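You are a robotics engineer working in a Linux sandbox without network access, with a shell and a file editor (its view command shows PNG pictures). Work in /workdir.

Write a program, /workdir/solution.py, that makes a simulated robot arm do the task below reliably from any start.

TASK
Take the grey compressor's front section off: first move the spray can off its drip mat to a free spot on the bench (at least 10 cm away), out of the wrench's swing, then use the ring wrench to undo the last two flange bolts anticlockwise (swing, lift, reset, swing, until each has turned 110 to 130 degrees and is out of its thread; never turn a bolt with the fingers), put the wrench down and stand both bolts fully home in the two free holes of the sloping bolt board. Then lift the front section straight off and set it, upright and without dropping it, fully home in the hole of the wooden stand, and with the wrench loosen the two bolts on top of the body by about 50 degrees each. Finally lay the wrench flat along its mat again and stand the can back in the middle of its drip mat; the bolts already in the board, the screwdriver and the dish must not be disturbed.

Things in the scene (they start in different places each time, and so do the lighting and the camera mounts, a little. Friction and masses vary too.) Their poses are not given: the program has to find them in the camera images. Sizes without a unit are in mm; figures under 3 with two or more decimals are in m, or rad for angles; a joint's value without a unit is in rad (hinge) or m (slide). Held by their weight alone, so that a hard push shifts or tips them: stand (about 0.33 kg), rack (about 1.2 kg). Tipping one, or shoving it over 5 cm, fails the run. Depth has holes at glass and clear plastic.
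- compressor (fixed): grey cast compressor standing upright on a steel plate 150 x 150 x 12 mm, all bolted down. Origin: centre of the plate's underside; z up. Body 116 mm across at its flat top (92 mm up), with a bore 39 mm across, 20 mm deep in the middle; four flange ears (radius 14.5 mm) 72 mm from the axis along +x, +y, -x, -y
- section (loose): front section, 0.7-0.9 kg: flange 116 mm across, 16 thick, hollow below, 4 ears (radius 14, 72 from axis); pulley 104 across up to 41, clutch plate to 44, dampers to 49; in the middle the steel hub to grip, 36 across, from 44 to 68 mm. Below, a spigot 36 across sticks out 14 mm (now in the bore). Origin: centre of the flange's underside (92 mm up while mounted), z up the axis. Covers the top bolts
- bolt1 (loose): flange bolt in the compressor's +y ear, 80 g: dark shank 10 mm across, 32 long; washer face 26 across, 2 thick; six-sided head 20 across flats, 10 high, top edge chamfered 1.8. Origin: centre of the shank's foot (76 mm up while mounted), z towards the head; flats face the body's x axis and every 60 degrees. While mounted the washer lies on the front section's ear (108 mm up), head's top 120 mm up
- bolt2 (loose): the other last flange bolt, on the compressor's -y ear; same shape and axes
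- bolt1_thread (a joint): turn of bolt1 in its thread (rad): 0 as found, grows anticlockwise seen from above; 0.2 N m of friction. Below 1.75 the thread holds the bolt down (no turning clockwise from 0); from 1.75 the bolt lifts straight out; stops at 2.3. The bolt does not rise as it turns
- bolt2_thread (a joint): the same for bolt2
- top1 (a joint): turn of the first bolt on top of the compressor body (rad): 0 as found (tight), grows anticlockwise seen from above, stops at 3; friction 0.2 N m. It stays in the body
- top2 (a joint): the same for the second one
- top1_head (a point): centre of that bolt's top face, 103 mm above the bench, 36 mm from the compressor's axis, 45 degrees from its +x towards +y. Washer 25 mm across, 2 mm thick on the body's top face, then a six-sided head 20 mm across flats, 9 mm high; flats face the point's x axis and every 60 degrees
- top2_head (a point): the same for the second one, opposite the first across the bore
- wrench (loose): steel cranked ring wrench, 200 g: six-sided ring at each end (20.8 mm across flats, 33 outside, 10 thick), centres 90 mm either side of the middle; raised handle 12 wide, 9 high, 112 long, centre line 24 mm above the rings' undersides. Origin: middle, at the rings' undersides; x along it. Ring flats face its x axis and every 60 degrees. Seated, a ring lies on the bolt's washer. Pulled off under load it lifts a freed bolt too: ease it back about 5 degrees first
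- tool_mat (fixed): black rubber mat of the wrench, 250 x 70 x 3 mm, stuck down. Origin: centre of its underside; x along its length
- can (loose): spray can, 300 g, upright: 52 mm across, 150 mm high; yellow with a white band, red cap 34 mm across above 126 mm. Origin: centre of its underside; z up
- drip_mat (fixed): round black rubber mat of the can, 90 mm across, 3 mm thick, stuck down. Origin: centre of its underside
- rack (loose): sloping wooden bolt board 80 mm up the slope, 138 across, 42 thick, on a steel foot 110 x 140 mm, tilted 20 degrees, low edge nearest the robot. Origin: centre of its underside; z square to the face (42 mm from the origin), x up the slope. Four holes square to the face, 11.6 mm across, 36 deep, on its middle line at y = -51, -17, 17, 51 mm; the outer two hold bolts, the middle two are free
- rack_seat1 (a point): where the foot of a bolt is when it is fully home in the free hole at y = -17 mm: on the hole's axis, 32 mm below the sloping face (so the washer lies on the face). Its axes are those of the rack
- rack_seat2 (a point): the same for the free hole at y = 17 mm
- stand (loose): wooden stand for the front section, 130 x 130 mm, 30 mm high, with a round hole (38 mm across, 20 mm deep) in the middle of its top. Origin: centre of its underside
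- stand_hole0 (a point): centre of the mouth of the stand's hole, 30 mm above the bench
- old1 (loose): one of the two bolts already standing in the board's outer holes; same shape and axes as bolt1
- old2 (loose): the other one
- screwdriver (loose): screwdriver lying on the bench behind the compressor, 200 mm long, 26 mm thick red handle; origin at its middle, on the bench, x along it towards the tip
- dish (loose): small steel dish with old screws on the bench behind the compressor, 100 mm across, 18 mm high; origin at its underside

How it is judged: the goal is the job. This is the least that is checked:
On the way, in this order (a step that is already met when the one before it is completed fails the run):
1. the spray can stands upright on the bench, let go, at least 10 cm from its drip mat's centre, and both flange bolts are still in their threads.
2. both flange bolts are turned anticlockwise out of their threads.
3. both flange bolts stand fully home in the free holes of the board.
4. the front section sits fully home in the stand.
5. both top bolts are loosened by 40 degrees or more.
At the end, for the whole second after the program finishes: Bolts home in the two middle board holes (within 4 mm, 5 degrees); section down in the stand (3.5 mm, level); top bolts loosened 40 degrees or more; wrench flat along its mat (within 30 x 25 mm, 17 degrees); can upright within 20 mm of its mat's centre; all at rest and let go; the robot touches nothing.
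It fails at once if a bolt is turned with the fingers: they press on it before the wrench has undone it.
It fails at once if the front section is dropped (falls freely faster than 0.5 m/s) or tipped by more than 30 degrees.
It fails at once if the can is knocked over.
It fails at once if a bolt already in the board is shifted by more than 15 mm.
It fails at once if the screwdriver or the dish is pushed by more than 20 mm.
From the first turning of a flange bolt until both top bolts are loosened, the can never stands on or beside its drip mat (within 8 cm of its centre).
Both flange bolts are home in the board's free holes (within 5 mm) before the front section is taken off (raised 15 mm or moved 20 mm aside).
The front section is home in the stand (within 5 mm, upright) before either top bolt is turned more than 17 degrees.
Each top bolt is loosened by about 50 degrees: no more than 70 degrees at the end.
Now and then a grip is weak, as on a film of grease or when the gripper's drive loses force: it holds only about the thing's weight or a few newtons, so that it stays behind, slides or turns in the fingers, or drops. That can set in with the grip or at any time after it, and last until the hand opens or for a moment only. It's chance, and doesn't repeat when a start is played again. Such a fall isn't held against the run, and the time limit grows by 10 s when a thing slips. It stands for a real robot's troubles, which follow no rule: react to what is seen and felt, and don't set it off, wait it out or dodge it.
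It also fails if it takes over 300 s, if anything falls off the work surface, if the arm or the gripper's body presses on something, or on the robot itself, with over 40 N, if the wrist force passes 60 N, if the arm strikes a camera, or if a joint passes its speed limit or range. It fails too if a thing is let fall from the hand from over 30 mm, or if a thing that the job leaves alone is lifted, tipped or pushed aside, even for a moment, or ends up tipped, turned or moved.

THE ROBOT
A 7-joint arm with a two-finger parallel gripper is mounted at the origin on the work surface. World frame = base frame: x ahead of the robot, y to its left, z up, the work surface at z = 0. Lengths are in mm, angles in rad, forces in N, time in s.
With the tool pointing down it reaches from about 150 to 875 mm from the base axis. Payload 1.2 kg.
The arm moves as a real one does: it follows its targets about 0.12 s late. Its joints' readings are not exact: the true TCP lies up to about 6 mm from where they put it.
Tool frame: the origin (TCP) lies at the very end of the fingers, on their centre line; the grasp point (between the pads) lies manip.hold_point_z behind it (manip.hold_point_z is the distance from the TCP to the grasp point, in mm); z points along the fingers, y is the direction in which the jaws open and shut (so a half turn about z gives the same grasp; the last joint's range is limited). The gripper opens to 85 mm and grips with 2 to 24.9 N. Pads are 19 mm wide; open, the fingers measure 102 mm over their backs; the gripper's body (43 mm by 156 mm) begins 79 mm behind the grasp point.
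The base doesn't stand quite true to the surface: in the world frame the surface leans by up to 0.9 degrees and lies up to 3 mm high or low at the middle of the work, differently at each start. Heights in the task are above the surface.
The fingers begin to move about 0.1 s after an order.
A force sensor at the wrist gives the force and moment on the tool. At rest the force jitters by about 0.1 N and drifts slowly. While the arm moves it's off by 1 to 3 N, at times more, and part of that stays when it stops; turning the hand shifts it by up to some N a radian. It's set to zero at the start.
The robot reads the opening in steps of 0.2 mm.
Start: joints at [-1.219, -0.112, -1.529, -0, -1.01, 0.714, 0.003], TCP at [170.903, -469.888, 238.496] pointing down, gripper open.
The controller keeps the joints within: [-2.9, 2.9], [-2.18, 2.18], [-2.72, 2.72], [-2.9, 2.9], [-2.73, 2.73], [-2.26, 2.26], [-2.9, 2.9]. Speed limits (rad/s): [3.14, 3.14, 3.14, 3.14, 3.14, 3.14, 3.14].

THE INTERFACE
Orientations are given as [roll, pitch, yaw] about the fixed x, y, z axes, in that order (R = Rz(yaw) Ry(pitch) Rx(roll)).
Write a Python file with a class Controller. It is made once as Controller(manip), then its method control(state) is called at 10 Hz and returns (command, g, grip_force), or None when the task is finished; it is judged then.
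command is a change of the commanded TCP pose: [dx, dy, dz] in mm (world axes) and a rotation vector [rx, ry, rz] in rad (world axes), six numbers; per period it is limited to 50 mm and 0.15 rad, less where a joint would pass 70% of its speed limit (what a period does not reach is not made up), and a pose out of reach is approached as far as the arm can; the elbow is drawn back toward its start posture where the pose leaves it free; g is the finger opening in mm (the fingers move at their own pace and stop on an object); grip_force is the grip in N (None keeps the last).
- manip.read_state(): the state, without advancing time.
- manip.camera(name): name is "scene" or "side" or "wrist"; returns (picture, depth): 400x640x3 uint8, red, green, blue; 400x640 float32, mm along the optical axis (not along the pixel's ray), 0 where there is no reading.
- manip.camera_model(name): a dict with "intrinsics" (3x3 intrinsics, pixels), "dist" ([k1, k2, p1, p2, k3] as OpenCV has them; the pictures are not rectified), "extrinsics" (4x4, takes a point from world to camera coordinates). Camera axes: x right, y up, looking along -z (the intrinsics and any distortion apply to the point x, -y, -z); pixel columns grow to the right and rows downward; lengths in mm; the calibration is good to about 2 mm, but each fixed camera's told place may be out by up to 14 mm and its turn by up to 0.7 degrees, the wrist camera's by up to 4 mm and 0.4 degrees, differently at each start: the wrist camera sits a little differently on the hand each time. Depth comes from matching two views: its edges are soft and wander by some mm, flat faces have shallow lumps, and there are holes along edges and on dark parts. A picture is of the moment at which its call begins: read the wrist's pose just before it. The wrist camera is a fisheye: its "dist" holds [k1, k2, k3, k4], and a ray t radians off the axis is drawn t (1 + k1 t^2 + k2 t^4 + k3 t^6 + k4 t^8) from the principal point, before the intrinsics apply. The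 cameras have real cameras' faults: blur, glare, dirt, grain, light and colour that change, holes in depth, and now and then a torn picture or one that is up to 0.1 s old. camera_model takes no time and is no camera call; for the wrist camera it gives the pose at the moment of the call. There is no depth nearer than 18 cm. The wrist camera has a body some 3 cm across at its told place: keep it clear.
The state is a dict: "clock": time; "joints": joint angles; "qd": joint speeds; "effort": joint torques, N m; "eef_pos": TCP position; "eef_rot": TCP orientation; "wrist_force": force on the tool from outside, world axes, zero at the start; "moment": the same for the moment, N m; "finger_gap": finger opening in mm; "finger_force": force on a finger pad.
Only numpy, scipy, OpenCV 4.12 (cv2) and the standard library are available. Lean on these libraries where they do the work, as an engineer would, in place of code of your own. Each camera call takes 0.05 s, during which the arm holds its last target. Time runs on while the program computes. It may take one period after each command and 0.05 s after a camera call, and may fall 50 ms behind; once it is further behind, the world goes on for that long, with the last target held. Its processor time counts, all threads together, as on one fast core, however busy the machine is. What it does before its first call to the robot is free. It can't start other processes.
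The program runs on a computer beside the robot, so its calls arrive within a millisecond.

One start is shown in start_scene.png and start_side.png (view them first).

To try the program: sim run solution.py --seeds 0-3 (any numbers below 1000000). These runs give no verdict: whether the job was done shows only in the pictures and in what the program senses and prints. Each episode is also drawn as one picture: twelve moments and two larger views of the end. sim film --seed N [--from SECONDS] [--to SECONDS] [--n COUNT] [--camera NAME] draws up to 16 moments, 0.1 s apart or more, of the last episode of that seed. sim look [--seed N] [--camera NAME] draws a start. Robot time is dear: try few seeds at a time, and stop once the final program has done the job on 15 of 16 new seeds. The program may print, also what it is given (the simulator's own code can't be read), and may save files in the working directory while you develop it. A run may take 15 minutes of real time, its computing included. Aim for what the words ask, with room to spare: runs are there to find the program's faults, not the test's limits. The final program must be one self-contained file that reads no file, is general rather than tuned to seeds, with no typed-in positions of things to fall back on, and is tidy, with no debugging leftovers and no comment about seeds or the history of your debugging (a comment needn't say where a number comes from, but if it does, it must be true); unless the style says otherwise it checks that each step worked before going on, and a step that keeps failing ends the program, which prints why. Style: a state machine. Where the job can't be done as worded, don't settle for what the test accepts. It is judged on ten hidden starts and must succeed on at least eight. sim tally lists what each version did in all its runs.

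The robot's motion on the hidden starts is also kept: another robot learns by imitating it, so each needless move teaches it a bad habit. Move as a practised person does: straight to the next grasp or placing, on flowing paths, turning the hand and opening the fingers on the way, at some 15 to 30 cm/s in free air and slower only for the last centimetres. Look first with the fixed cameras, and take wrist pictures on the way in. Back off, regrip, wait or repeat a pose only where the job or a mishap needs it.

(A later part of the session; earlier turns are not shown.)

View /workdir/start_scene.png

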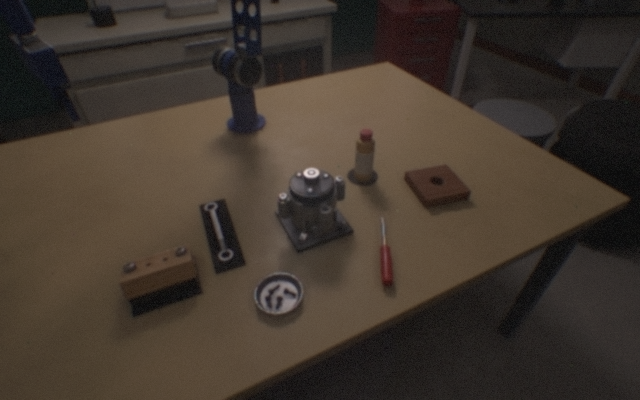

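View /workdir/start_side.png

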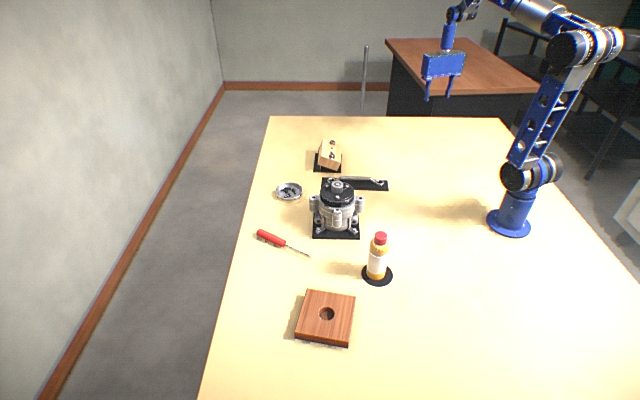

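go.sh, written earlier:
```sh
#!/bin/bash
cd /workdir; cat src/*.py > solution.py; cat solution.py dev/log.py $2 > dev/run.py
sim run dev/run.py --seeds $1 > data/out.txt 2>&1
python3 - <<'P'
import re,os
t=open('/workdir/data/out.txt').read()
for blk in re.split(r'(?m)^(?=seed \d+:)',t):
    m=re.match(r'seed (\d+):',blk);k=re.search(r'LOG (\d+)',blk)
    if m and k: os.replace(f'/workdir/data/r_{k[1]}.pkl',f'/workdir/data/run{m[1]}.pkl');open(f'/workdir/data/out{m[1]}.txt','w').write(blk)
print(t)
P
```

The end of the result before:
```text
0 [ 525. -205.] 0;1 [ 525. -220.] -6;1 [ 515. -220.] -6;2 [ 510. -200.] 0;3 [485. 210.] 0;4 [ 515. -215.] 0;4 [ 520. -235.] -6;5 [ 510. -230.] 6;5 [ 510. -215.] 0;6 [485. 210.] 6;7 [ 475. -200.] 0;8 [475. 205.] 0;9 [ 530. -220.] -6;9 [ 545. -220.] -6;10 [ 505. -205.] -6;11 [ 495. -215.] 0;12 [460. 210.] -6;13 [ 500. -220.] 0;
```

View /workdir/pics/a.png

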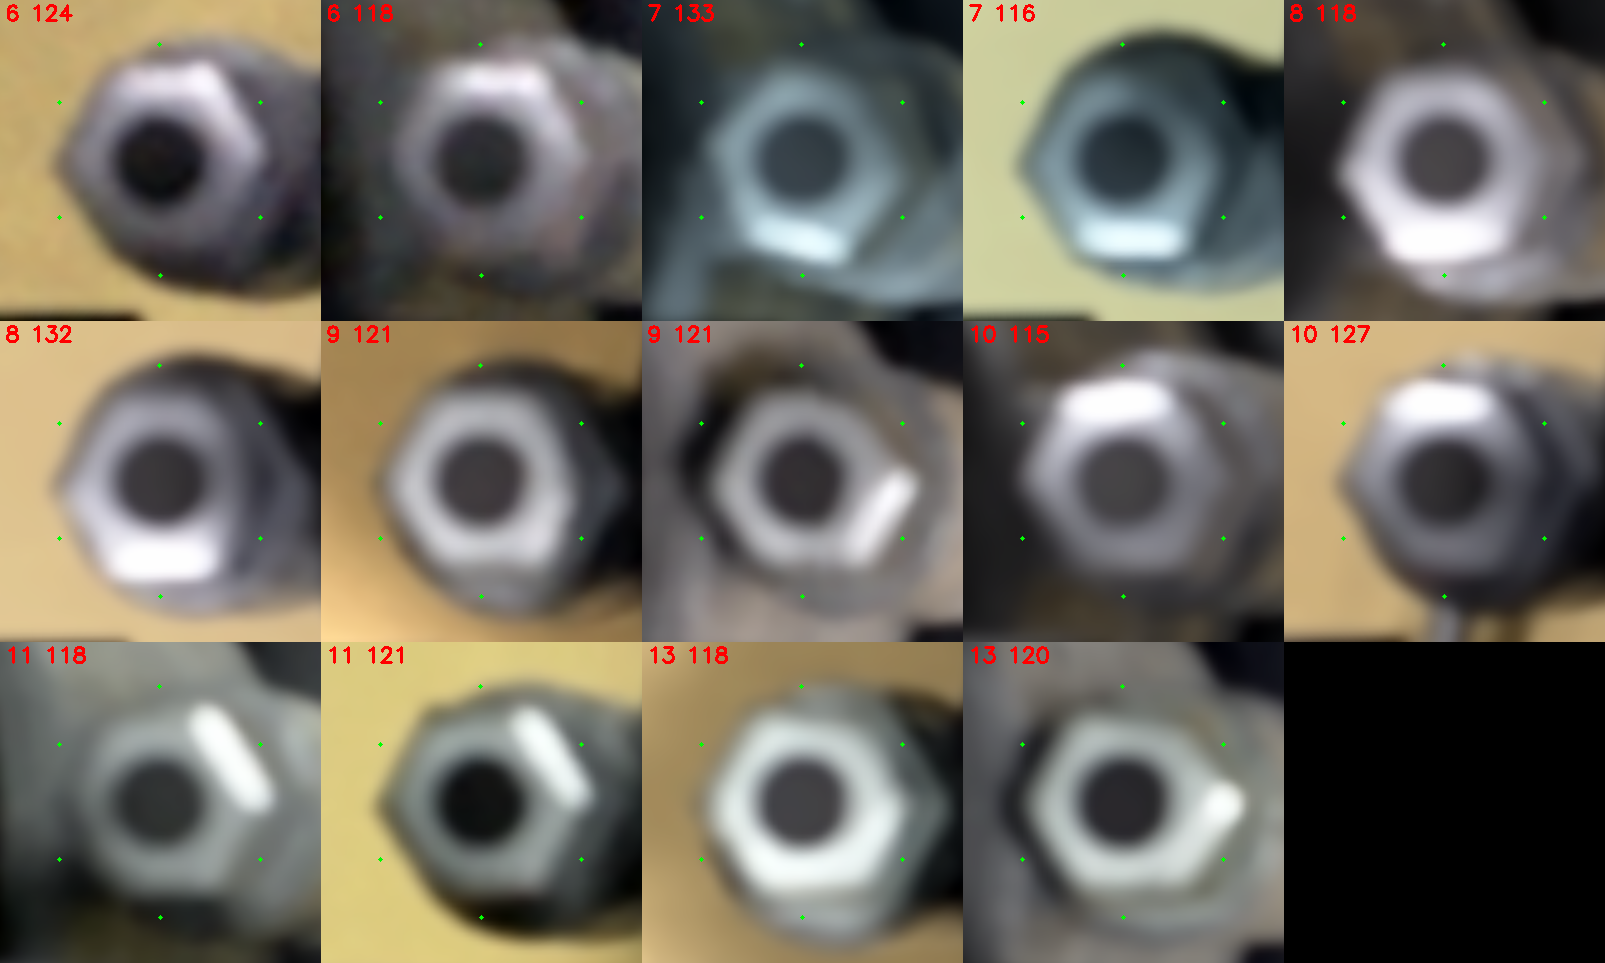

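```bash
cd /workdir; cat dev/inj1.py; sim run --help | head -30; dev/go.sh 7,12,14-19 > /dev/null; for s in 7 12 14 15 16 17 18 19; do echo == $s; grep -E 'ring|seat|swung|[A-Z]:|seed|peaks|done|Giv|Error|File|home|insert| can' data/out$s.txt | awk '/   ring/{r=$0;sub(/.*\] \[/,"",r);next}/seat|swung/{print $0 "   |" r;next}{print}'; done
```

```text
_C2=Controller
class Controller(_C2):
    n=0;weak=False
    def control(s,st):
        r=_C2.control(s,st)
        if r is None or s.n>170: return None
        if s.n: s.n+=1
        elif s.to_turn and s.to_turn[0].turned>.4: s.n=1;s.weak=True
        if r[1]>0: s.weak=False
        return (r[0],r[1],5.0) if s.weak else r
usage: sim run [-h] [--seeds SEEDS] [--film] program

positional arguments:
  program

options:
  -h, --help     show this help message and exit
  --seeds SEEDS
  --film
== 7
seed 7: ran (111.27 s, 0.47 s of it while the program computed)
  peaks (forces smoothed over 0.04 s; joint_speed as a share of its limit): {'wrist_N': 10.48, 'joint_speed': 0.48}
      20.5 seat [  0.56  -0.79 -11.28] [-0.16 -0.69]   |-0.    0.04 -0.1 ]
      22.2 swung 60.5 10.2 0.2   | 0.   -0.03  0.24]
      25.7 seat [ -0.23  -0.28 -11.69] [-0.72 -0.6 ]   |-0.    0.05  0.07]
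      27.5 swung 120.3 10.2 0.25   | 0.   -0.53  0.45]
      32.2 seat [ 1.25 -0.56 -9.18] [ 0.61 -0.86]   | 0.   -0.93 -0.17]
      34.0 swung 59.6 8.9 0.24   | 0.   -0.64  0.85]
      37.5 seat [-0.12 -0.15 -9.8 ] [-0.52 -0.52]   | 0.   -0.85 -0.01]
      39.2 swung 119.6 9.0 0.25   | 0.   -0.79  1.01]
      51.1 insert [ 1.05 -2.68 -1.18]
      52.5 insert [ 2.69 -3.31 -1.17]
      54.0 insert [ 2.51 -4.17 -1.13]
      55.4 insert [ 0.96 -2.72 -1.82]
      58.1 insert [  1.29  -1.   -31.96]
      67.8 insert [ 1.87 -1.78  0.94]
      70.0 insert [  0.44  -0.81 -30.14]
      80.6 home? [-0.35  0.68 27.88] 0.31968444924388106
      90.7 seat [  0.59   0.12 -11.06] [0.36 0.15]   | 0.    0.74 -0.19]
      92.3 swung 50.3 9.8 0.2   |0.01 0.41 0.24]
      96.5 seat [ 0.89 -0.41 -9.44] [ 0.38 -0.63]   |-0.   -0.44 -0.21]
      98.0 swung 49.6 7.9 0.26   |-0.01 -0.93  0.7 ]
     109.9 can [0.32 1.7  0.07]
     109.9 Job done.
== 12
seed 12: ran (105.69 s, 0.74 s of it while the program computed)
  peaks (forces smoothed over 0.04 s; joint_speed as a share of its limit): {'wrist_N': 9.9, 'joint_speed': 0.48}
      12.6 LOCATE_BOLTS: the grip has gone weak
      21.7 seat [ 1.24 -0.32 -9.59] [ 1.1  -0.35]   | 0.   -0.61  0.42]
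      23.4 swung 60.3 9.3 0.24   |-0.   -0.12  0.85]
      27.3 seat [-0.51 -0.37 -9.7 ] [-0.62 -0.4 ]   | 0.   -0.49  0.4 ]
      29.1 swung 120.2 9.5 0.25   |-0.    0.07  0.91]
      35.1 seat [  1.58   0.8  -10.15] [1.53 1.26]   | 0.   -0.89  0.15]
      36.8 swung 60.2 10.7 0.19   |-0.01  0.2   0.71]
      40.6 seat [  0.08  -1.08 -10.  ] [-0.35 -0.72]   | 0.   -0.84  0.25]
      42.4 swung 120.1 10.5 0.23   |-0.01  0.12  0.81]
      54.8 insert [ 2.2   0.52 -0.01]
      57.1 insert [  0.97  -0.48 -31.78]
      66.5 insert [  0.31  -0.18 -32.4 ]
      76.7 home? [-0.17  0.52 29.08] 0.2940006998542991
      85.0 seat [ 0.42 -0.51 -9.21] [ 0.2  -0.45]   | 0.   -0.62  0.3 ]
      86.5 swung 50.2 9.4 0.25   |-0.    0.21  0.82]
      90.6 seat [ 0.73 -0.46 -9.62] [ 0.5  -0.34]   | 0.   -0.22  0.52]
      92.2 swung 50.2 9.9 0.29   |-0.    0.62  0.95]
     104.3 can [-0.4  -1.    0.02]
     104.3 Job done.
== 14
seed 14: ran (109.28 s, 0.43 s of it while the program computed)
  peaks (forces smoothed over 0.04 s; joint_speed as a share of its limit): {'wrist_N': 9.15, 'joint_speed': 0.48}
      17.9 seat [ 1.19  0.27 -8.71] [1.07 0.08]   | 0.   -0.76  0.39]
      19.7 swung 60.2 8.2 0.3   |-0.   -0.52  0.87]
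      23.5 seat [ 0.   -0.18 -9.17] [-0.25 -0.1 ]   | 0.   -0.66  0.23]
      25.2 swung 120.3 8.6 0.25   |-0.   -0.66  0.66]
      31.3 seat [ 0.1   0.31 -9.6 ] [-0.23  0.25]   | 0.   -1.33  0.05]
      33.1 swung 60.1 8.8 0.2   |-0.   -1.12  0.66]
      36.9 seat [-0.13 -0.79 -9.4 ] [-0.3  -0.83]   | 0.   -1.26  0.04]
      38.6 swung 119.9 8.8 0.21   |-0.01 -0.88  0.77]
      46.1 STAND_BOLT: the grip has gone weak
      54.1 insert [  0.05   0.31 -31.62]
      64.5 insert [  0.49   1.07 -32.14]
      74.7 home? [ 0.65  0.44 31.44] 0.5231262236645751
      84.2 seat [ 0.58 -0.31 -8.8 ] [ 0.01 -0.3 ]   | 0.   -0.96  0.42]
      85.8 swung 50.2 8.1 0.26   |-0.   -0.51  0.97]
      90.3 seat [ 0.92 -0.41 -9.09] [ 0.17 -0.28]   | 0.   -0.63  0.36]
      91.8 swung 50.2 7.6 0.26   | 0.   -0.84  0.82]
     100.3 SET_CAN: the grip has gone weak
     107.9 can [-0.65  0.37 -0.01]
     107.9 Job done.
== 15
seed 15: ran (108.71 s, 0.46 s of it while the program computed)
  peaks (forces smoothed over 0.04 s; joint_speed as a share of its limit): {'wrist_N': 9.71, 'joint_speed': 0.49}
      20.0 seat [  0.37  -0.74 -10.61] [ 0.12 -0.36]   | 0.   -0.31  0.37]
      21.8 swung 60.1 9.8 0.24   |-0.   -0.16  1.02]
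      25.5 seat [  0.    -1.04 -10.82] [-0.43 -0.68]   | 0.   -0.18  0.53]
      27.2 swung 120.0 10.2 0.22   |-0.   -0.16  1.14]
      31.9 seat [ 1.55 -0.56 -9.63] [ 1.19 -0.44]   | 0.   -0.81  0.61]
      33.7 swung 60.3 9.0 0.25   |-0.   -0.56  1.01]
      37.2 seat [ -0.32  -0.27 -10.03] [-0.56 -0.04]   | 0.   -0.41  0.49]
      38.9 swung 120.1 9.1 0.25   |-0.   -0.4   0.99]
      52.0 insert [ -0.49  -0.62 -31.88]
      62.4 insert [  0.08  -1.12 -31.54]
      72.2 home? [ 1.05 -3.73 41.74] 1.4005116450617485
      74.1 home? [ 0.3   0.2  42.63] 0.1808035407887045
      75.6 home? [ 1.82 -0.83 42.59] 0.1905017468997367
      77.9 home? [ 0.69  0.54 28.63] 0.0719504768185539
      88.4 seat [ 0.61 -0.28 -9.5 ] [ 0.18 -0.06]   | 0.   -0.36  0.47]
      89.9 swung 50.2 9.1 0.26   |-0.    0.11  0.9 ]
      94.0 seat [ 0.85 -0.54 -9.01] [ 0.47 -0.4 ]   | 0.   -0.56  0.51]
      95.6 swung 50.1 8.5 0.25   |-0.   -0.28  0.92]
     107.3 can [-1.96  1.59 -0.04]
     107.3 Job done.
== 16
seed 16: ran (103.25 s, 0.75 s of it while the program computed)
  peaks (forces smoothed over 0.04 s; joint_speed as a share of its limit): {'wrist_N': 10.0, 'joint_speed': 0.47}
      18.3 seat [ 0.9   0.54 -8.64] [0.88 0.19]   | 0.   -0.6   0.37]
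      20.0 swung 60.3 8.3 0.26   |-0.   -0.31  0.8 ]
      23.8 seat [ 0.04 -0.01 -9.09] [-0.12 -0.17]   | 0.   -0.47  0.18]
      25.6 swung 120.1 8.6 0.27   |-0.   -0.2   0.83]
      31.7 seat [ 0.91  0.43 -9.33] [0.74 0.53]   | 0.   -1.11  0.37]
      33.5 swung 60.2 10.1 0.25   |-0.01  0.24  0.92]
      37.4 seat [-0.23 -0.09 -9.56] [-0.39  0.06]   | 0.   -1.13  0.34]
      39.1 swung 120.3 9.8 0.23   |-0.01 -0.17  0.79]
      52.0 insert [  0.32   1.41 -32.02]
      62.4 insert [  0.34   1.12 -32.33]
      72.5 home? [ 0.12  0.73 31.39] 0.057865086310273636
      82.5 seat [ 0.23 -0.78 -8.46] [ 0.05 -0.61]   | 0.   -1.65  0.24]
      84.0 swung 50.4 9.8 0.23   |-0.01 -0.03  0.58]
      88.2 seat [ 0.51  0.1  -8.5 ] [ 0.38 -0.23]   | 0.   -1.18  0.37]
      89.8 swung 50.1 9.6 0.31   |-0.01  0.21  0.89]
     101.8 can [-0.02 -0.74  0.19]
     101.8 Job done.
== 17
seed 17: ran (117.17 s, 0.37 s of it while the program computed)
  peaks (forces smoothed over 0.04 s; joint_speed as a share of its limit): {'wrist_N': 8.76, 'joint_speed': 0.47}
      18.4 seat [  0.37  -0.96 -13.36] [ 0.98 -1.13]   |-0.01  1.79  0.07]
      20.2 swung 60.1 9.0 0.2   | 0.   -0.67  0.53]
      23.9 seat [ -1.19   0.84 -13.77] [-0.18  0.47]   |-0.01  1.71  0.1 ]
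      25.6 swung 120.1 9.6 0.19   | 0.   -0.76  0.53]
      31.8 seat [  0.52  -0.46 -11.43] [ 0.38 -0.3 ]   |-0.    0.66  0.42]
      33.5 swung 60.7 10.9 0.17   |0.   0.08 0.48]
      37.5 seat [  0.13  -0.54 -11.37] [ 0.11 -0.51]   |-0.    0.49  0.41]
      39.3 swung 120.6 11.2 0.21   |0.   0.21 0.66]
      51.5 insert [-0.48 -2.75 -1.72]
      54.1 insert [  0.4   -0.92 -30.99]
      63.3 insert [  0.15  -0.26 -31.6 ]
      73.8 home? [-0.24  0.35 28.37] 0.06976158737317836
      82.1 seat [ 0.68 -1.01 -6.56] [-0.25 -0.43]   | 0.01 -1.97  0.66]
      83.7 swung 51.5 3.5 0.02   | 0.02 -5.07  0.16]
      83.7 SWING: the wrench swung without turning the bolt   | 0.02 -5.07  0.16]
      88.3 seat [-0.22 -0.77 -6.9 ] [-0.22 -0.68]   | 0.02 -6.42  0.33]
      89.7 SWING: the wrench has shifted in the fingers
     101.6 seat [  0.35  -0.36 -10.45] [ 0.39 -0.8 ]   |-0.    0.4   0.15]
     103.2 swung 50.4 8.9 0.25   | 0.   -0.15  0.44]
     115.7 can [-0.5  -0.34 -0.06]
     115.7 Job done.
== 18
seed 18: ran (104.28 s, 0.43 s of it while the program computed)
  peaks (forces smoothed over 0.04 s; joint_speed as a share of its limit): {'wrist_N': 9.32, 'joint_speed': 0.48}
      19.9 seat [  0.23   0.04 -10.14] [0.35 0.06]   | 0.   -1.44  0.6 ]
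      21.6 swung 60.6 9.6 0.21   |-0.   -0.86  0.7 ]
      25.5 seat [-0.37 -0.5  -9.94] [-0.2  -0.75]   | 0.   -1.33  0.63]
      27.3 swung 120.4 9.8 0.24   |-0.   -0.87  0.92]
      31.6 seat [ 1.   -0.1  -8.77] [ 1.14 -0.34]   | 0.   -1.35  0.51]
      33.3 swung 60.3 7.5 0.25   |-0.   -1.6   0.88]
      36.7 seat [-0.1   0.13 -8.7 ] [ 0.22 -0.03]   | 0.   -1.3   0.35]
      38.5 swung 120.2 8.0 0.23   | 0.   -1.38  0.81]
      51.1 insert [  0.24  -0.14 -31.46]
      61.6 insert [  1.06  -1.07 -31.38]
      72.4 home? [ 0.61  0.04 28.56] 0.4900658745087655
      82.9 seat [-0.12  0.53 -9.92] [0.29 0.2 ]   | 0.   -0.23  0.74]
      84.4 swung 50.7 9.3 0.27   |-0.   -0.03  0.72]
      88.1 seat [ 0.26 -0.35 -3.34] [ 0.36 -0.47]   | 0.   -0.91  0.59]
      89.8 seat [-0.67  0.34 -6.35] [ 0.05 -0.05]   |0.   0.14 0.48]
      91.3 swung 50.5 5.9 0.24   | 0.   -1.21  0.45]
     102.9 can [-0.54  0.71 -0.05]
     102.9 Job done.
== 19
seed 19: ran (68.73 s, 0.33 s of it while the program computed)
  peaks (forces smoothed over 0.04 s; joint_speed as a share of its limit): {'wrist_N': 11.45, 'joint_speed': 0.48}
      18.2 seat [ 1.34 -0.55 -9.46] [ 1.16 -0.31]   | 0.   -0.33  0.38]
      19.9 swung 60.0 8.6 0.24   |-0.   -0.32  0.93]
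      23.4 seat [-0.53 -0.25 -9.32] [-0.7  -0.19]   | 0.   -0.74  0.32]
      25.2 swung 120.1 8.5 0.24   |-0.   -0.68  0.89]
      31.1 seat [ 1.01 -0.33 -9.32] [ 0.61 -0.11]   | 0.   -1.75  0.43]
      32.8 swung 60.4 10.3 0.22   |-0.01 -0.01  0.81]
      36.6 seat [-0.33 -1.09 -9.71] [-0.83 -0.79]   | 0.   -1.44  0.46]
      38.4 swung 120.4 10.2 0.23   |-0.01 -0.08  0.84]
      51.8 insert [  0.44  -1.09 -31.1 ]
      55.6 STAND_BOLT: the grip has gone weak
      58.6 STAND_BOLT: the bolt does not come out
      61.5 STAND_BOLT: the bolt does not come out
      64.5 STAND_BOLT: the bolt does not come out
      67.4 STAND_BOLT: the bolt does not come out
      67.4 Giving up: STAND_BOLT keeps failing (the bolt does not come out).
seed 7 drawn, picture: /workdir/pics/film_41_7.png
seed 12 drawn, picture: /workdir/pics/film_41_12.png
seed 14 drawn, picture: /workdir/pics/film_41_14.png
seed 15 drawn, picture: /workdir/pics/film_41_15.png
seed 16 drawn, picture: /workdir/pics/film_41_16.png
seed 17 drawn, picture: /workdir/pics/film_41_17.png
seed 18 drawn, picture: /workdir/pics/film_41_18.png
seed 19 drawn, picture: /workdir/pics/film_41_19.png
```

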